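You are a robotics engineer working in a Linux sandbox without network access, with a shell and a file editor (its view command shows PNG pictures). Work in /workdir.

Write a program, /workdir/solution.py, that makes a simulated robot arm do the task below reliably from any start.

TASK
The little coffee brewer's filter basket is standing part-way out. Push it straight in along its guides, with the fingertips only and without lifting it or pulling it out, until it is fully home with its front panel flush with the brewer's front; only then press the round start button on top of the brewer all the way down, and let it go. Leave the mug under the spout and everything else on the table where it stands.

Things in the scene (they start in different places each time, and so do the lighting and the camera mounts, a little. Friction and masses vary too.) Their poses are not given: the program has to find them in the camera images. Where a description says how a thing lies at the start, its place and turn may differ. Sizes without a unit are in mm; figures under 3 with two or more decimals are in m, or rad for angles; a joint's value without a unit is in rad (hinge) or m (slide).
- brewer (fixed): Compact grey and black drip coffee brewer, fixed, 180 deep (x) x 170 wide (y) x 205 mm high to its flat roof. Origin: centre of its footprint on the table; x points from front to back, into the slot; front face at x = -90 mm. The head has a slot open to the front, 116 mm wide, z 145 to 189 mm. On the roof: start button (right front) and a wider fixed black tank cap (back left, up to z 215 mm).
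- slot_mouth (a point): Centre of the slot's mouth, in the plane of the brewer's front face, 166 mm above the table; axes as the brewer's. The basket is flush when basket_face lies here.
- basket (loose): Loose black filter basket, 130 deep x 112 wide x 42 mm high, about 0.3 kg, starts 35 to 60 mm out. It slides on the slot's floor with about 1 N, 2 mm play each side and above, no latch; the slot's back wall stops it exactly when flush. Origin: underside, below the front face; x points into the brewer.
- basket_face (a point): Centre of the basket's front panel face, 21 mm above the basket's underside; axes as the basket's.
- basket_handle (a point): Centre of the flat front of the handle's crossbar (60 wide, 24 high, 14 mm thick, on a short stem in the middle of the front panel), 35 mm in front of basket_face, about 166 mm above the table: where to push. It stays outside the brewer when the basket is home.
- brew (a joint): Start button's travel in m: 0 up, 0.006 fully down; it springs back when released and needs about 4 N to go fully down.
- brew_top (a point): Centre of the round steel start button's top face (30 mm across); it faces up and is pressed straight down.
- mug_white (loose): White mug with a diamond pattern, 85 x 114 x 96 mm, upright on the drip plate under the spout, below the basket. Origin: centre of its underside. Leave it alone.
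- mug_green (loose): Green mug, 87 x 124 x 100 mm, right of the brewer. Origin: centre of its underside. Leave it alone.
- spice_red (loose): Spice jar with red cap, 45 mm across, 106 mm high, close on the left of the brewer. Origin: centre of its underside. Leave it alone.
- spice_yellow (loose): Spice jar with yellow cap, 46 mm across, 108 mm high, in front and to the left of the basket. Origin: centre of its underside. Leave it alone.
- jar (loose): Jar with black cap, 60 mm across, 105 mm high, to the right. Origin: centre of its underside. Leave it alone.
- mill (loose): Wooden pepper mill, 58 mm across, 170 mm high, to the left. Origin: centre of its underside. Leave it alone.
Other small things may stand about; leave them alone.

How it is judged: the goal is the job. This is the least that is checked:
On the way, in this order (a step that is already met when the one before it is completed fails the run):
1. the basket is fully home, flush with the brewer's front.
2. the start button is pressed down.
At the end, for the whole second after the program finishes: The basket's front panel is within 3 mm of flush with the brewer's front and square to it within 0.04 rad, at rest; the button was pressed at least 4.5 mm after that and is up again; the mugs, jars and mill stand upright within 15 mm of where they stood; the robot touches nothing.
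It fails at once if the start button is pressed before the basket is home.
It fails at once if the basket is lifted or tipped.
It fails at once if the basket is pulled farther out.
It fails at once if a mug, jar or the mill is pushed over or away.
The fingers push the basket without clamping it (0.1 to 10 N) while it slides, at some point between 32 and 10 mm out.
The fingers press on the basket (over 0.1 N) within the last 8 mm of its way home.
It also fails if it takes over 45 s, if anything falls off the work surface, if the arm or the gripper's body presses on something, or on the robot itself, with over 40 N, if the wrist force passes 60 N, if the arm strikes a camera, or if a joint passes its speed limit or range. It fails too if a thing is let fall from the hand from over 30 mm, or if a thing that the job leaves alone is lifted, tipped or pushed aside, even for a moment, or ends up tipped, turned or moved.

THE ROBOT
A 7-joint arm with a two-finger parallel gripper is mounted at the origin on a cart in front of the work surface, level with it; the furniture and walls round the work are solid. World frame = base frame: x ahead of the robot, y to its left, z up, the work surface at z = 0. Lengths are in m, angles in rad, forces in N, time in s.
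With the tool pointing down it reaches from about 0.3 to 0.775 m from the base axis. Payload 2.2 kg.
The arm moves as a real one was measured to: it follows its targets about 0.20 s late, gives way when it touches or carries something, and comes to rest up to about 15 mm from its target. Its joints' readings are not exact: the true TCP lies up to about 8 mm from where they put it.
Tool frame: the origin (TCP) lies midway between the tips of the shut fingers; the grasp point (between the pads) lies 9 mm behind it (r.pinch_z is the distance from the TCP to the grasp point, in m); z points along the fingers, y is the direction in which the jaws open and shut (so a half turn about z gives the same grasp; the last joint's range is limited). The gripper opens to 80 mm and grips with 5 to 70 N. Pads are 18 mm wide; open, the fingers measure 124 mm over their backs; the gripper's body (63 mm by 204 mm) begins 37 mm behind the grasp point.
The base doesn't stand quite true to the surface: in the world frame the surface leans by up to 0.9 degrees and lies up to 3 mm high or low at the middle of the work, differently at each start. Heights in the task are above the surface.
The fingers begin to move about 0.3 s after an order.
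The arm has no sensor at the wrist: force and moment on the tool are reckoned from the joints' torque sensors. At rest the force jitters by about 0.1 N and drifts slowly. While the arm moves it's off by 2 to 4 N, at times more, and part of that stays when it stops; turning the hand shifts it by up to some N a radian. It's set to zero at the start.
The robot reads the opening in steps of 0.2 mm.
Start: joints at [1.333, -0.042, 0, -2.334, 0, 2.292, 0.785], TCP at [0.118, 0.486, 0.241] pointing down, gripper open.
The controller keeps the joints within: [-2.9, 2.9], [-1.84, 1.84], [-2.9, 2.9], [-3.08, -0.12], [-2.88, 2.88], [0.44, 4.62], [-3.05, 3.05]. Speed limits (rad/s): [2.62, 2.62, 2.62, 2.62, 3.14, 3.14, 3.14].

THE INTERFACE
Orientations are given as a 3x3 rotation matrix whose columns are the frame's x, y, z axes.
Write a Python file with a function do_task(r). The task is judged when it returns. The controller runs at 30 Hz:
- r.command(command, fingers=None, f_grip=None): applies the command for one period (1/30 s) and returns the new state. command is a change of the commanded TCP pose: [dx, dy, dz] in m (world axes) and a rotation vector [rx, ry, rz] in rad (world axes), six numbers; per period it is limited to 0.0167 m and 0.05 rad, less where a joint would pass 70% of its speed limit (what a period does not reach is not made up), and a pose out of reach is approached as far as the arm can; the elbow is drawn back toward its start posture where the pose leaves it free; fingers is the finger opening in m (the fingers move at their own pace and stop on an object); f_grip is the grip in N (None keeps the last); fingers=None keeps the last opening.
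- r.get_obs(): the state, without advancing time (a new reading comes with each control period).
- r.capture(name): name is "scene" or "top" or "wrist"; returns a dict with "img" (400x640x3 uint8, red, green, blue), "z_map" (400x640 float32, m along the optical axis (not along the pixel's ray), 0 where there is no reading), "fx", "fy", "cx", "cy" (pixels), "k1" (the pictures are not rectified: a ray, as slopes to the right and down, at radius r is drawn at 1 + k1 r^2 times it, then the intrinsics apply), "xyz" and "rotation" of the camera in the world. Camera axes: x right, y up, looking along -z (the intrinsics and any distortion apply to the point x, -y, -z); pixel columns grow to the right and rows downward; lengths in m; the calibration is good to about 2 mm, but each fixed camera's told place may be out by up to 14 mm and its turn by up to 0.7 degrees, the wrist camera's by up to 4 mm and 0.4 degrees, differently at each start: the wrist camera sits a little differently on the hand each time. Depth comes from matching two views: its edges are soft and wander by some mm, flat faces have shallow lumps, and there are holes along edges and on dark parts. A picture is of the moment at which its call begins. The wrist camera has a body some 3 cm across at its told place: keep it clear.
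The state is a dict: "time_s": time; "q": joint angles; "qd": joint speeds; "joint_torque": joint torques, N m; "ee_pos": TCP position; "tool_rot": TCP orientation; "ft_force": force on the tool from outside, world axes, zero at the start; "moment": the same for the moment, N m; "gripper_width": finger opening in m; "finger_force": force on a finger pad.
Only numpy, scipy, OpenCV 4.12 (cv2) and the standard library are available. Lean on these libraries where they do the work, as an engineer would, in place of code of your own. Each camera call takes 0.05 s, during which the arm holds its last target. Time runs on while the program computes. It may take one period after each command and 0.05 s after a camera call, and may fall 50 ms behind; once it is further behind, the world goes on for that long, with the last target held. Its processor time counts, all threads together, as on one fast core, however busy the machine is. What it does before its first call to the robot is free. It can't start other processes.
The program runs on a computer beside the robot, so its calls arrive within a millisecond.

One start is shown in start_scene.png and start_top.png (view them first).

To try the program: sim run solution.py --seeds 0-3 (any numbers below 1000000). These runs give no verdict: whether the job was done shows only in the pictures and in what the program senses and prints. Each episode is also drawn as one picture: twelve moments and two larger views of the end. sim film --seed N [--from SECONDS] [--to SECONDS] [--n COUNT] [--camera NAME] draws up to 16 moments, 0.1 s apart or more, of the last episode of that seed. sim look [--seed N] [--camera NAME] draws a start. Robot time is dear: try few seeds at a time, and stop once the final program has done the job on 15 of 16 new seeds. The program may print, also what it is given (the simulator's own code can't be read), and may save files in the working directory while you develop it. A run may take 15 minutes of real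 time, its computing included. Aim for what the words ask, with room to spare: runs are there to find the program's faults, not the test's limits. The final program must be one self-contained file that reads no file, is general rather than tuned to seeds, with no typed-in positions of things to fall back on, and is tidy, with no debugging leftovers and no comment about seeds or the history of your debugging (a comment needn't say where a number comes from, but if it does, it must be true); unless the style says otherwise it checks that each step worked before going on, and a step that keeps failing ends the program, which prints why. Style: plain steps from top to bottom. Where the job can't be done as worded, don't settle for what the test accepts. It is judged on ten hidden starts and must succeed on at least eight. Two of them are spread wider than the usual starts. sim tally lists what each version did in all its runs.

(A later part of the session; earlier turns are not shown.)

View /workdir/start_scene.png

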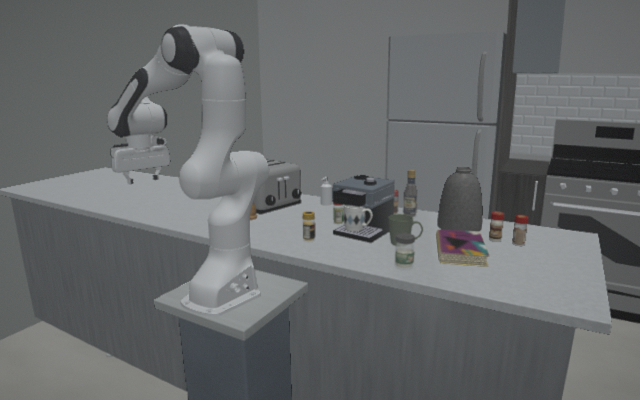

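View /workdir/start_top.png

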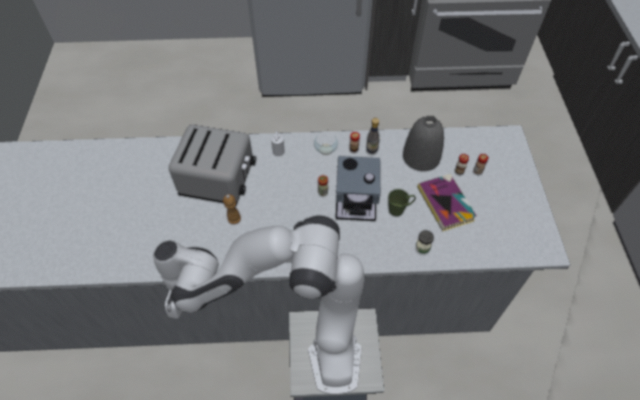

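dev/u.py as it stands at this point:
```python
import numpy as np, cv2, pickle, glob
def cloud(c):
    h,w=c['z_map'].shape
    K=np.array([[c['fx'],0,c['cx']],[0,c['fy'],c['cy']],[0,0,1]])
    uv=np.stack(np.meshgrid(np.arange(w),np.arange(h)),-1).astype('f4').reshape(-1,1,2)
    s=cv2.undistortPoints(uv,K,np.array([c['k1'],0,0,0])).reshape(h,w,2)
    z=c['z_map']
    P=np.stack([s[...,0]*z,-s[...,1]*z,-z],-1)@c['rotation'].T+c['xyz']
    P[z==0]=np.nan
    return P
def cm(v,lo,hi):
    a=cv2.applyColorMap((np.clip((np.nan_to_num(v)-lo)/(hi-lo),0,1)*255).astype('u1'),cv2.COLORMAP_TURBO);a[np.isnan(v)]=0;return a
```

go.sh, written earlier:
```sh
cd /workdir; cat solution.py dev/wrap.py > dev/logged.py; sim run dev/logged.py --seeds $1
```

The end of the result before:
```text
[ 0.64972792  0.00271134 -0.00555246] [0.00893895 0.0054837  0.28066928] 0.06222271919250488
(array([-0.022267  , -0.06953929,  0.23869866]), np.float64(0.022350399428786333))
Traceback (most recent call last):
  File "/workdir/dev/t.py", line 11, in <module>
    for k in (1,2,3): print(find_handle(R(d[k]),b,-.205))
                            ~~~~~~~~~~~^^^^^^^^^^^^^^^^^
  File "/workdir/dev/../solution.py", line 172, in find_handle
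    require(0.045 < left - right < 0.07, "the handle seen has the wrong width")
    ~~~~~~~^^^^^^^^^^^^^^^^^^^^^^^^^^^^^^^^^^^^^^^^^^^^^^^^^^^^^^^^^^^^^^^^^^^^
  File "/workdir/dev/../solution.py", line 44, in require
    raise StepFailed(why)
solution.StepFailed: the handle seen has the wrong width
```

```bash
cd /workdir; sh dev/go.sh 0-1
```

```text
seed 0: ran (26.32 s, 0.3 s of it while the program computed)
  peaks (forces smoothed over 0.04 s; joint_speed as a share of its limit): {'wrist_N': 10.78, 'joint_speed': 0.38}
  printed:
    brewer [0.683 0.033 0.011] [ 0.027 -0.035 -0.313]
    basket: 42 mm out, pushed 42 mm, its ends now stand out 0.4 and -0.1 mm
    button: tips went 7.8 mm past its top, it was seen 5.0 mm down and is now -0.1 mm down
    done: the basket is home and the button was pressed and let go
    dev/r_58614_52886.pkl
seed 1: ran (26.54 s, 0.12 s of it while the program computed)
  peaks (forces smoothed over 0.04 s; joint_speed as a share of its limit): {'wrist_N': 8.28, 'joint_speed': 0.43}
  printed:
    brewer [ 0.664 -0.03   0.006] [ 0.004 -0.013  0.249]
    basket: 48 mm out, pushed 54 mm, its ends now stand out -0.2 and 0.4 mm
    button: tips went 8.0 mm past its top, it was seen 4.6 mm down and is now 0.0 mm down
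    done: the basket is home and the button was pressed and let go
    dev/r_57424_52886.pkl
seed 0 drawn, picture: /workdir/pics/film_5_0.png
seed 1 drawn, picture: /workdir/pics/film_5_1.png
2 run
```

View /workdir/pics/film_5_0.png

```bash
cd /workdir/dev; cat > l.py <<'E'
import sys;from u import *
np.set_printoptions(precision=1,suppress=True,linewidth=200)
for f in sys.argv[1:]:
  d=pickle.load(open(f,'rb'));o,A=d['B'][0];L=d['log'];print(f,[round(c['obs']['time_s'],1) for c in d['caps']])
  p0=d['caps'][0]['obs']['ee_pos']
  for l in L[::4]:
    p=(l[4:7]-o)@A*1e3
    if p[2]<185 or (p[0]>-60 and p[2]<255): print(round(l[0],2),p,(l[1:4]+p0-l[4:7])@A*1e3,l[7:10]@A)
  ims=[c['img'][...,::-1] for c in d['caps'][1:]]
  ims+=[ims[0]*0]*(-len(ims)%3)
  cv2.imwrite(f[:-4]+'.png',np.vstack([np.hstack(ims[i:i+3]) for i in range(0,len(ims),3)]))
E
python3 l.py r_58614_52886.pkl r_57424_52886.pkl
```

View /workdir/dev/r_57424_52886.png

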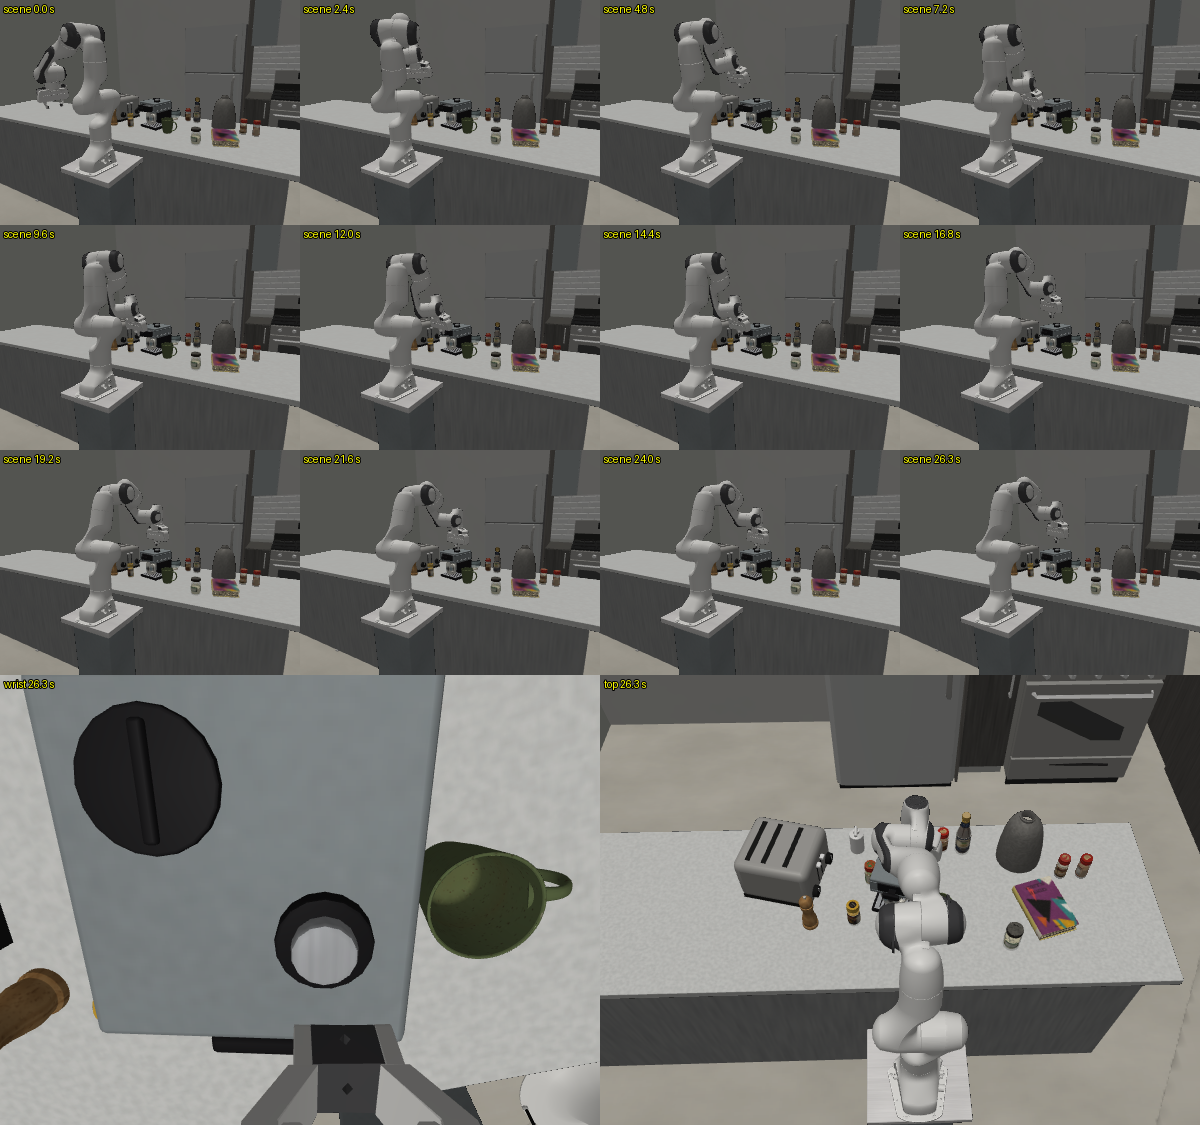

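```text
r_58614_52886.pkl [0.1, 3.8, 4.0, 5.8, 8.0, 15.7, 17.5, 23.4, 25.0]
6.97 [-212.1   -2.   172.7] [11.6  3.6 -6.5] [ 6.3 -7.2  0.8]
7.1 [-209.7   -1.1  166.2] [9.3 2.7 0.1] [ 5.6 -5.7  1.4]
7.23 [-208.4   -0.4  164.7] [8.  2.  1.5] [ 7.  -4.8  0.9]
7.37 [-207.8   -0.1  165.2] [9.5 2.2 1.4] [ 7.1 -6.4  0.6]
7.5 [-206.8    0.5  166. ] [10.4  2.   0.8] [ 8.2 -6.   0.7]
7.63 [-205.3    0.9  167. ] [10.5  1.8 -0.2] [ 7.4 -5.  -0.2]
7.77 [-203.7    1.   167.3] [ 9.8  1.8 -0.7] [ 7.8 -4.6 -0.4]
7.9 [-202.4    1.1  167.1] [ 8.6  1.8 -0.5] [ 7.7 -5.2  0.8]
8.08 [-201.9    1.2  166.7] [ 8.8  1.5 -0.1] [ 7.7 -5.2  0.8]
8.22 [-201.6    1.2  166.6] [10.8  1.  -0.4] [ 7.1 -5.6  1.2]
8.35 [-200.2    0.9  166.7] [11.2  0.9 -0.7] [ 6.7 -7.1  2.1]
8.48 [-198.2    0.3  166.6] [ 9.3  1.5 -0.6] [ 7.3 -6.6  1.5]
8.62 [-197.2    0.1  166.3] [ 8.2  1.8 -0.3] [ 6.8 -6.7  0.9]
8.75 [-197.     0.1  166. ] [ 8.1  1.7 -0.1] [ 6.5 -6.1  0.8]
8.88 [-196.9    0.2  166. ] [ 8.   1.7 -0. ] [ 6.4 -6.1  0.9]
9.02 [-196.8    0.2  166. ] [10.5  1.7 -0.1] [ 6.1 -6.6  1. ]
9.15 [-195.8    0.4  166.3] [12.8  1.6 -0.5] [ 6.1 -6.1  1. ]
9.28 [-193.1    0.5  166.6] [13.4  1.5 -1. ] [ 6.3 -6.6  2.9]
9.42 [-189.7    0.4  166.6] [13.3  1.6 -1.2] [ 6.3 -7.3 -0.1]
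9.55 [-186.2    0.4  166.2] [13.2  1.7 -1.1] [ 6.4 -7.   0.4]
9.68 [-182.8    0.5  165.9] [13.1  1.6 -0.9] [ 6.6 -8.5  1.1]
9.82 [-179.4    0.7  165.6] [13.   1.4 -0.7] [ 7.4 -6.9  1.9]
9.95 [-175.9    0.8  165.5] [12.9  1.2 -0.5] [ 6.8 -7.8  2.5]
10.08 [-172.7    0.9  165.3] [12.9  1.  -0.3] [ 4.9 -5.5  1.5]
10.22 [-169.8    1.2  165.3] [13.4  0.6 -0.2] [ 6.2 -7.2  0.4]
10.35 [-166.6    1.2  165.2] [13.6  0.4  0. ] [ 5.7 -7.4  1.7]
10.48 [-163.2    1.1  165.1] [13.5  0.4  0.2] [ 5.2 -4.7  0.6]
10.62 [-159.7    0.9  165. ] [13.3  0.4  0.5] [ 5.6 -6.2  1.6]
10.75 [-156.2    0.8  165. ] [13.1  0.4  0.7] [ 5.1 -6.5  1.4]
10.88 [-152.7    0.8  164.9] [13.   0.3  1. ] [ 5.1 -5.7  1.9]
11.02 [-149.3    0.8  164.8] [11.4  0.2  1.3] [ 6.3 -6.4 -0.7]
11.15 [-146.5    0.7  164.7] [10.   0.3  1.6] [ 5.  -7.4 -0.5]
11.28 [-144.8    0.8  164.7] [9.6 0.2 1.9] [ 4.3 -7.7 -1.1]
11.42 [-143.5    0.8  164.8] [9.6 0.  2.1] [ 4.6 -7.2 -0.8]
11.55 [-142.2    0.8  165. ] [ 9.7 -0.1  2.1] [ 5.  -6.  -0.6]
11.68 [-140.9    0.7  165.2] [ 9.7 -0.   2. ] [ 5.6 -6.2  0.3]
11.82 [-139.6    0.6  165.5] [9.7 0.  1.9] [ 6.5 -6.  -0.4]
11.95 [-138.2    0.5  165.6] [9.7 0.1 1.8] [ 7.9 -5.6 -0.5]
12.08 [-136.9    0.5  165.7] [9.7 0.1 1.7] [ 6.7 -6.4 -0.2]
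12.22 [-135.6    0.5  165.7] [9.7 0.1 1.7] [ 6.1 -6.2 -0.6]
12.35 [-134.4    0.5  165.6] [9.9 0.1 1.8] [ 3.4 -5.1  1.3]
12.48 [-134.3    0.4  165.5] [11.   0.2  1.9] [ 3.2 -4.9  1.5]
12.62 [-134.2    0.4  165.5] [12.3  0.3  2. ] [ 2.5 -4.5  1.6]
12.75 [-134.1    0.3  165.5] [13.6  0.4  2. ] [ 1.3 -3.8  2. ]
12.88 [-134.     0.3  165.5] [14.8  0.5  2. ] [ 1.1 -3.8  2.2]
13.02 [-134.     0.4  165.6] [16.1  0.5  2. ] [ 1.2 -4.4  2.3]
13.15 [-133.8    0.6  165.6] [17.3  0.2  2. ] [ 0.6 -4.1  2.6]
13.28 [-133.6    1.1  165.6] [18.4 -0.3  2. ] [-0.5 -5.9  2.4]
13.42 [-133.4    1.6  165.6] [18.5 -0.8  2. ] [-2.9 -5.2  3.1]
13.55 [-133.4    1.7  165.5] [18.5 -1.   2.1] [-3.5 -5.1  3.1]
13.68 [-133.4    1.8  165.6] [17.3 -1.   2. ] [-3.1 -5.2  3.1]
13.82 [-133.4    1.8  165.6] [ 8.4 -1.1  2.1] [-2.1 -5.7  2.8]
13.95 [-133.7    2.   165.4] [-5.5 -1.2  2.2] [ 0.3 -6.6  3.6]
14.08 [-135.5    1.6  164.2] [-17.2  -0.9   3.4] [ 6.4 -6.2  1.9]
14.22 [-143.     1.   161.2] [-16.6  -0.3   6.4] [ 6.9 -6.7  0.8]
14.35 [-151.9    1.4  160.1] [-9.8 -0.7 11.5] [ 7.9 -5.8 -0.2]
14.48 [-156.8    1.8  162.6] [-12.8  -1.2  25.7] [ 7.9 -7.1  0.5]
14.62 [-160.1    2.4  172.4] [-21.5  -1.9  41.7] [ 7.7 -7.  -1.2]
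18.23 [-28.8 -44.6 250.1] [11.7  4.4 -0.9] [ 6.  -8.3 -0.4]
18.37 [-26.2 -44.4 246.3] [9.  4.2 2.8] [ 7.1 -8.7 -0.4]
18.5 [-25.1 -43.7 246.4] [8.3 4.  2.8] [ 7.3 -7.6  1. ]
18.63 [-24.5 -42.9 247.4] [8.1 4.1 1.9] [ 6.7 -6.8 -0.8]
18.77 [-24.2 -42.2 248. ] [8.1 4.  1.2] [ 6.  -6.6 -1.3]
18.9 [-24.1 -41.7 248.1] [8.3 4.  0.7] [ 7.6 -7.3 -1.4]
19.03 [-24.  -41.2 248.1] [8.5 3.9 0.4] [ 8.  -7.6 -1.2]
19.17 [-23.8 -40.9 248. ] [8.4 3.7 0.4] [ 7.8 -6.7 -1.1]
19.3 [-23.7 -40.8 247.7] [8.2 3.5 0.7] [ 7.1 -6.5 -1.4]
19.43 [-23.6 -40.7 247.4] [ 8.3  3.5 -2.4] [ 6.9 -6.8 -1.5]
19.57 [-23.3 -40.4 246.2] [ 8.   3.4 -4.5] [ 8.1 -5.3 -0.1]
19.7 [-22.7 -40.1 243.3] [ 7.4  3.1 -4.9] [ 7.  -6.5  1.3]
19.83 [-22.2 -39.8 239.7] [ 6.7  2.7 -4.7] [ 6.9 -6.3 -0.3]
19.97 [-21.6 -39.6 236.3] [ 5.7  2.3 -3. ] [ 6.2 -6.1  0.7]
20.1 [-21.2 -39.5 233.6] [ 4.8  2.  -1.8] [ 6.7 -5.   0.4]
20.23 [-20.9 -39.4 232.3] [ 4.   1.7 -1.7] [ 6.7 -6.2 -0.3]
20.37 [-20.7 -39.4 231.5] [ 3.1  1.4 -2.2] [ 6.9 -7.5  0.2]
20.5 [-20.6 -39.3 230.7] [ 2.2  1.1 -2.8] [ 8.5 -6.6 -0.7]
20.63 [-20.7 -39.3 229.5] [ 1.6  0.8 -2.9] [ 8.4 -6.1 -1.2]
20.77 [-21.1 -39.5 228. ] [ 1.4  0.7 -2.8] [ 7.5 -5.5  0.6]
20.9 [-21.8 -39.7 226.6] [ 1.5  0.6 -2.7] [ 6.5 -6.6 -0.3]
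21.03 [-22.2 -39.8 225.5] [ 1.6  0.6 -2.9] [ 6.7 -5.9  1. ]
21.17 [-22.2 -39.8 225.1] [ 1.3  0.5 -3.9] [ 6.5 -6.1  2. ]
21.3 [-22.2 -39.8 224.6] [ 1.   0.3 -4.7] [ 5.9 -5.5  2.1]
21.43 [-22.2 -39.8 224. ] [ 0.8  0.2 -5.5] [ 6.9 -4.7  2.5]
21.57 [-22.3 -39.8 223.4] [ 0.6  0.1 -6.2] [ 7.1 -4.9  1.2]
21.7 [-22.3 -39.8 222.8] [ 0.3 -0.  -7. ] [ 7.3 -5.2  1.3]
21.83 [-22.3 -39.9 222.2] [ 0.1 -0.2 -7.7] [ 7.8 -4.2  2.5]
21.97 [-22.4 -39.8 221.6] [-0.1 -0.3 -8.4] [ 7.  -4.8  2.8]
22.1 [-22.4 -39.9 220.9] [-0.3 -0.4 -9. ] [ 7.2 -5.3  3.6]
22.23 [-22.4 -39.9 220.2] [-0.5 -0.5 -9.6] [ 7.  -5.1  3.3]
22.37 [-22.4 -39.9 219.5] [ -0.7  -0.6 -10.3] [ 7.1 -4.6  5. ]
22.5 [-22.4 -39.9 219.4] [ -0.9  -0.8 -11.6] [ 6.6 -4.8  5.8]
22.63 [-22.4 -39.9 219.4] [ -1.2  -0.9 -12.8] [ 6.1 -5.1  6.6]
22.77 [-22.4 -39.9 219.3] [ -1.4  -1.  -14.1] [ 5.7 -5.2  7.8]
22.9 [-22.4 -39.9 219.3] [ -1.6  -1.1 -15.4] [ 5.3 -5.   8.9]
23.03 [-22.4 -39.9 219.2] [ -1.8  -1.2 -16.3] [ 4.9 -5.7 10.2]
23.17 [-22.4 -39.9 219.2] [ -1.8  -1.1 -16.3] [ 4.8 -5.8 10.6]
23.3 [-22.4 -39.9 219.2] [ -1.8  -1.2 -16.3] [ 4.6 -5.7 10.7]
23.48 [-22.4 -39.9 219.2] [ -1.8  -1.2 -13.4] [ 4.7 -5.7 10.7]
23.62 [-22.4 -39.9 219.3] [-1.8 -1.2 -5.4] [ 5.1 -6.2  8.1]
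23.75 [-22.3 -39.9 219.6] [-1.9 -1.2  6.6] [ 5.7 -6.3  3.6]
23.88 [-22.2 -39.8 221.9] [-2.  -1.3 18.7] [ 5.6 -6.6  1. ]
24.02 [-22.4 -39.8 229.3] [-1.8 -1.2 25.7] [ 8.1 -6.5 -2.6]
24.15 [-23.  -40.2 240.7] [-1.2 -0.8 26.7] [ 7.5 -5.4 -0.8]
24.28 [-23.1 -40.4 254.5] [-1.1 -0.7 21. ] [ 7.6 -6.9 -0.8]
r_57424_52886.pkl [0.1, 3.8, 3.9, 5.6, 7.8, 16.5, 18.2, 23.7, 25.2]
6.76 [-218.7    6.3  177.8] [ 10.2  -7.5 -12.1] [-5.3  0.1  0. ]
6.89 [-216.5    5.6  168.2] [ 8.  -6.8 -2.8] [-4.9  1.6 -0.9]
7.02 [-215.     4.6  164.4] [ 6.5 -5.7  1. ] [-3.1  0.8  0.3]
7.16 [-214.3    3.7  164.2] [ 6.6 -5.6  1.4] [-5.2  1.  -0.6]
7.29 [-213.7    2.9  164.9] [ 7.6 -6.1  1. ] [-5.9  1.1 -0.2]
7.42 [-212.8    2.1  165.8] [ 8.  -6.3  0.1] [-6.6  1.2 -0.1]
7.56 [-211.6    1.   166.4] [ 7.8 -6.  -0.7] [-6.2  2.  -0.1]
7.69 [-210.5    0.2  166.4] [ 6.8 -5.2 -0.7] [-4.5  1.8 -0.7]
7.88 [-209.9   -0.3  165.9] [ 6.6 -4.7 -0.3] [-4.   1.4  0.2]
8.01 [-209.7   -0.2  165.8] [ 9.1 -3.9 -0.4] [-3.9  0.7  0.4]
8.14 [-208.2    0.3  165.9] [10.3 -3.7 -0.9] [-3.9  2.1  1.1]
8.28 [-205.7    1.1  165.9] [ 8.2 -4.4 -1. ] [-6.2  1.4 -0.2]
8.41 [-204.2    1.5  165.5] [ 6.7 -4.8 -0.5] [-5.7  1.7 -0.3]
8.54 [-203.8    1.3  165.1] [ 6.4 -4.7 -0.2] [-6.   1.5 -0.2]
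8.68 [-203.7    1.1  165. ] [ 6.7 -4.6 -0.1] [-6.3  1.5  0.1]
8.81 [-203.5    0.9  165. ] [ 6.7 -4.5 -0.2] [-6.   2.3  0.2]
8.94 [-203.3    0.8  165. ] [ 6.5 -4.4 -0.2] [-6.5  2.   0.3]
9.07 [-203.1    0.8  165. ] [ 9.6 -4.5 -0.3] [-6.4  1.6 -0.2]
9.21 [-201.5    0.7  165.3] [11.4 -4.5 -0.7] [-5.8  1.5  1.1]
9.34 [-198.6    0.6  165.5] [11.8 -4.4 -1.2] [-5.6  2.7  0. ]
9.48 [-195.2    0.5  165.4] [11.8 -4.3 -1.3] [-4.8  0.6 -0.9]
9.61 [-191.9    0.3  165.1] [11.8 -4.1 -1.2] [-5.1  2.2  0.6]
9.74 [-188.6    0.   164.8] [11.8 -3.7 -1. ] [-5.3  2.1  0.9]
9.88 [-185.3   -0.2  164.5] [11.8 -3.3 -0.7] [-7.2  1.9 -1.6]
10.01 [-181.9   -0.4  164.4] [11.8 -2.9 -0.6] [-5.6  1.  -1.4]
10.14 [-179.2   -0.6  164.3] [12.4 -2.4 -0.3] [-5.5  0.6  1. ]
10.28 [-176.4   -0.7  164.3] [13.  -1.9 -0.2] [-6.1  0.3 -0.7]
10.41 [-173.2   -0.5  164.2] [13.1 -1.8 -0. ] [-6.   0.5  0.1]
10.54 [-169.7   -0.   164.1] [12.9 -2.1  0.2] [-6.1  2.5 -1.3]
10.68 [-166.2    0.4  164. ] [12.8 -2.4  0.4] [-6.   1.  -1.3]
10.81 [-162.7    0.6  164. ] [12.6 -2.5  0.6] [-5.   0.6 -0.8]
10.94 [-159.2    0.7  163.9] [12.4 -2.6  0.9] [-5.6  1.4 -2.2]
11.08 [-155.7    0.7  163.8] [12.3 -2.7  1.2] [-4.9  2.2 -1.2]
11.21 [-152.2    0.7  163.8] [12.1 -2.7  1.5] [-6.6  0.3 -1.2]
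11.34 [-148.8    0.8  163.7] [10.5 -2.8  1.7] [-5.7  1.7 -1.1]
11.48 [-146.     0.8  163.7] [ 9.1 -3.   2.1] [-5.  -0.2 -1. ]
11.61 [-144.2    0.7  163.7] [ 8.6 -2.9  2.3] [-5.4  1.4 -1.9]
11.74 [-142.9    0.6  163.7] [ 8.6 -2.9  2.6] [-5.5  1.  -2.8]
11.88 [-141.6    0.6  163.8] [ 8.6 -2.9  2.7] [-6.5 -0.2 -2.7]
12.01 [-140.2    0.7  164.1] [ 8.6 -3.   2.7] [-5.9 -0.1 -2.2]
12.14 [-138.8    0.8  164.4] [ 8.5 -3.1  2.5] [-6.   0.2 -1.6]
12.28 [-137.5    0.8  164.5] [ 8.5 -3.2  2.4] [-6.3  1.2 -1.1]
12.41 [-136.1    0.8  164.6] [ 8.5 -3.3  2.4] [-6.6  0.8 -0.7]
12.54 [-134.9    0.7  164.6] [ 8.6 -3.2  2.3] [-6.6  1.6  0.1]
12.68 [-133.5    0.6  164.6] [ 8.6 -3.2  2.4] [-6.3  3.2  1. ]
12.81 [-132.2    0.6  164.6] [ 8.6 -3.2  2.4] [-7.3  2.7 -0.8]
12.94 [-130.9    0.5  164.6] [ 8.6 -3.1  2.4] [-6.   2.3 -1.2]
13.08 [-129.5    0.5  164.6] [ 8.6 -3.1  2.4] [-6.2  1.5 -1. ]
13.21 [-129.     0.1  164.5] [ 9.4 -2.7  2.5] [-8.2  1.1  0.2]
13.34 [-128.9    0.1  164.5] [10.6 -2.5  2.6] [-8.1  1.7  0.2]
13.48 [-128.9    0.1  164.5] [11.9 -2.3  2.6] [-8.5  1.9  0.8]
13.61 [-128.8    0.   164.5] [13.2 -2.2  2.7] [-9.1  1.8  0.8]
13.74 [-128.8    0.   164.5] [14.5 -2.   2.7] [-9.9  2.1  0.8]
13.88 [-128.7    0.   164.5] [15.8 -1.9  2.7] [-10.3   2.5   0.2]
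14.01 [-128.7    0.   164.5] [17.  -1.8  2.8] [-11.2   2.4   0.3]
14.14 [-128.6    0.   164.5] [18.  -1.6  2.8] [-12.3   2.6   0.9]
14.28 [-128.6    0.   164.6] [18.  -1.6  2.8] [-12.3   2.8   1. ]
14.41 [-128.6    0.   164.6] [18.  -1.6  2.8] [-12.7   2.8   0.9]
14.54 [-128.6    0.   164.5] [13.3 -1.6  2.8] [-12.5   2.9   0.9]
14.68 [-128.7   -0.1  164.5] [ 1.1 -1.5  2.8] [-11.1   3.9   0.6]
14.81 [-129.3   -0.2  164.1] [-12.8  -1.4   3.2] [-5.   2.8  0. ]
14.94 [-134.1   -1.2  162.2] [-18.8  -0.4   5.1] [-4.9  2.4 -0.2]
15.08 [-143.5   -2.4  160.3] [-12.3   0.8   7.4] [-3.2  0.4 -0.8]
15.21 [-150.6   -2.8  160.8] [-10.3   1.2  16.7] [-4.2  1.5 -2.2]
15.34 [-154.1   -2.9  166. ] [-17.3   1.1  32.2] [-3.7  0.8 -2.2]
15.48 [-158.6   -3.7  179.9] [-26.4   1.8  45.1] [-4.2  1.4 -1.3]
18.91 [-30.3 -37.7 253.1] [14.2 -4.2 -4.5] [-4.1 -0.2 -0.1]
19.04 [-26.3 -38.1 246.7] [10.2 -3.8  1.9] [-3.9  0.2 -1.1]
19.18 [-24.4 -38.7 245.3] [ 8.3 -3.2  3.3] [-4.7  0.5  0.8]
19.31 [-23.5 -39.1 246.3] [ 8.2 -3.2  2.4] [-3.2  0.9 -0.6]
19.44 [-22.8 -39.5 247.3] [ 8.2 -3.   1.3] [-3.8  0.1 -1. ]
19.58 [-22.3 -39.5 247.7] [ 8.2 -3.1  0.5] [-4.   0.1 -0.9]
19.71 [-21.7 -39.2 247.5] [ 7.8 -3.6  0.3] [-5.6  0.6 -0.4]
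19.84 [-21.1 -39.1 246.9] [ 7.4 -4.   0.6] [-5.7 -0.  -0.7]
19.98 [-20.8 -39.2 246.3] [ 7.  -3.9  1.2] [-5.3 -0.1 -0.4]
20.11 [-20.6 -39.3 246. ] [ 6.7 -4.  -1. ] [-5.3  0.3 -0.9]
20.24 [-20.7 -39.2 245.2] [ 6.7 -4.2 -3.5] [-6.   0.3 -0.8]
20.38 [-20.9 -39.2 242.8] [ 6.8 -4.5 -4.5] [-4.   2.3 -1.1]
20.51 [-20.5 -39.4 239.6] [ 6.4 -4.6 -4.6] [-4.   0.6  0.3]
20.64 [-19.9 -39.7 236.1] [ 5.6 -4.5 -3.5] [-4.6 -0.5  1.9]
20.78 [-19.5 -39.9 233.1] [ 4.8 -4.4 -1.8] [-5.5  0.7  1.6]
20.91 [-19.2 -40.3 231.4] [ 4.1 -4.  -1.4] [-5.   0.9 -0.4]
21.04 [-19.1 -40.6 230.5] [ 3.4 -3.7 -1.8] [-4.6  0.8  0.5]
21.18 [-18.9 -40.8 229.7] [ 2.7 -3.3 -2.4] [-3.  -0.4 -0.3]
21.31 [-18.8 -40.9 228.7] [ 2.  -2.9 -2.7] [-3.4  1.4  0.4]
21.44 [-18.6 -41.  227.5] [ 1.2 -2.6 -2.9] [-4.2  1.   0.6]
21.58 [-18.9 -41.  226.2] [ 0.8 -2.4 -2.9] [-3.   1.6  1.5]
21.71 [-19.4 -40.8 224.7] [ 0.8 -2.4 -2.8] [-4.8  1.7  0.8]
21.84 [-19.4 -40.8 224.1] [ 0.3 -2.2 -3.5] [-3.3  2.4  2.4]
21.98 [-19.4 -40.8 223.6] [-0.1 -2.  -4.3] [-4.9  1.6  1.1]
22.11 [-19.5 -40.8 222.9] [-0.5 -1.8 -4.9] [-3.7  1.7  2.3]
22.24 [-19.5 -40.8 222.2] [-0.9 -1.6 -5.6] [-3.3  1.1  3. ]
22.38 [-19.5 -40.8 221.5] [-1.3 -1.4 -6.2] [-3.4  1.3  3.6]
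22.51 [-19.5 -40.8 220.8] [-1.7 -1.3 -6.8] [-3.6  1.4  4.3]
22.64 [-19.5 -40.7 220.1] [-2.1 -1.1 -7.5] [-3.8  2.4  4.7]
22.78 [-19.6 -40.7 219.5] [-2.5 -1.  -8.2] [-2.3  1.8  4.9]
22.91 [-19.6 -40.7 218.8] [-2.8 -0.8 -8.8] [-1.9  2.1  5.2]
23.04 [-19.6 -40.7 218.3] [-3.3 -0.7 -9.6] [-4.1  3.5  7.6]
23.18 [-19.6 -40.7 218.3] [ -3.7  -0.5 -10.9] [-3.9  3.5  8.1]
23.31 [-19.6 -40.7 218.2] [ -4.1  -0.4 -12.2] [-4.2  3.4  9.5]
23.44 [-19.6 -40.7 218.1] [ -4.1  -0.3 -12.2] [-4.6  3.5 10.1]
23.58 [-19.6 -40.7 218.1] [ -4.1  -0.3 -12.2] [-4.5  3.6 10.2]
23.76 [-19.6 -40.7 218.1] [ -4.1  -0.3 -10.5] [-4.5  3.6 10.2]
23.89 [-19.6 -40.7 218.2] [-4.1 -0.3 -3.6] [-4.1  3.4  8.5]
24.02 [-19.5 -40.7 218.5] [-4.1 -0.3  7.5] [-3.8  3.5  4.8]
24.16 [-19.4 -40.8 221.5] [-4.3 -0.3 18.4] [-5.6  3.3  3.8]
24.29 [-19.9 -40.5 228.8] [-3.7 -0.5 25.3] [-3.8  2.2 -0.8]
24.42 [-21.1 -40.  239.9] [-2.5 -1.1 26.5] [-4.3  1.  -0.7]
24.56 [-21.5 -39.7 253.6] [-2.1 -1.3 21. ] [-3.1  1.6 -0. ]
```

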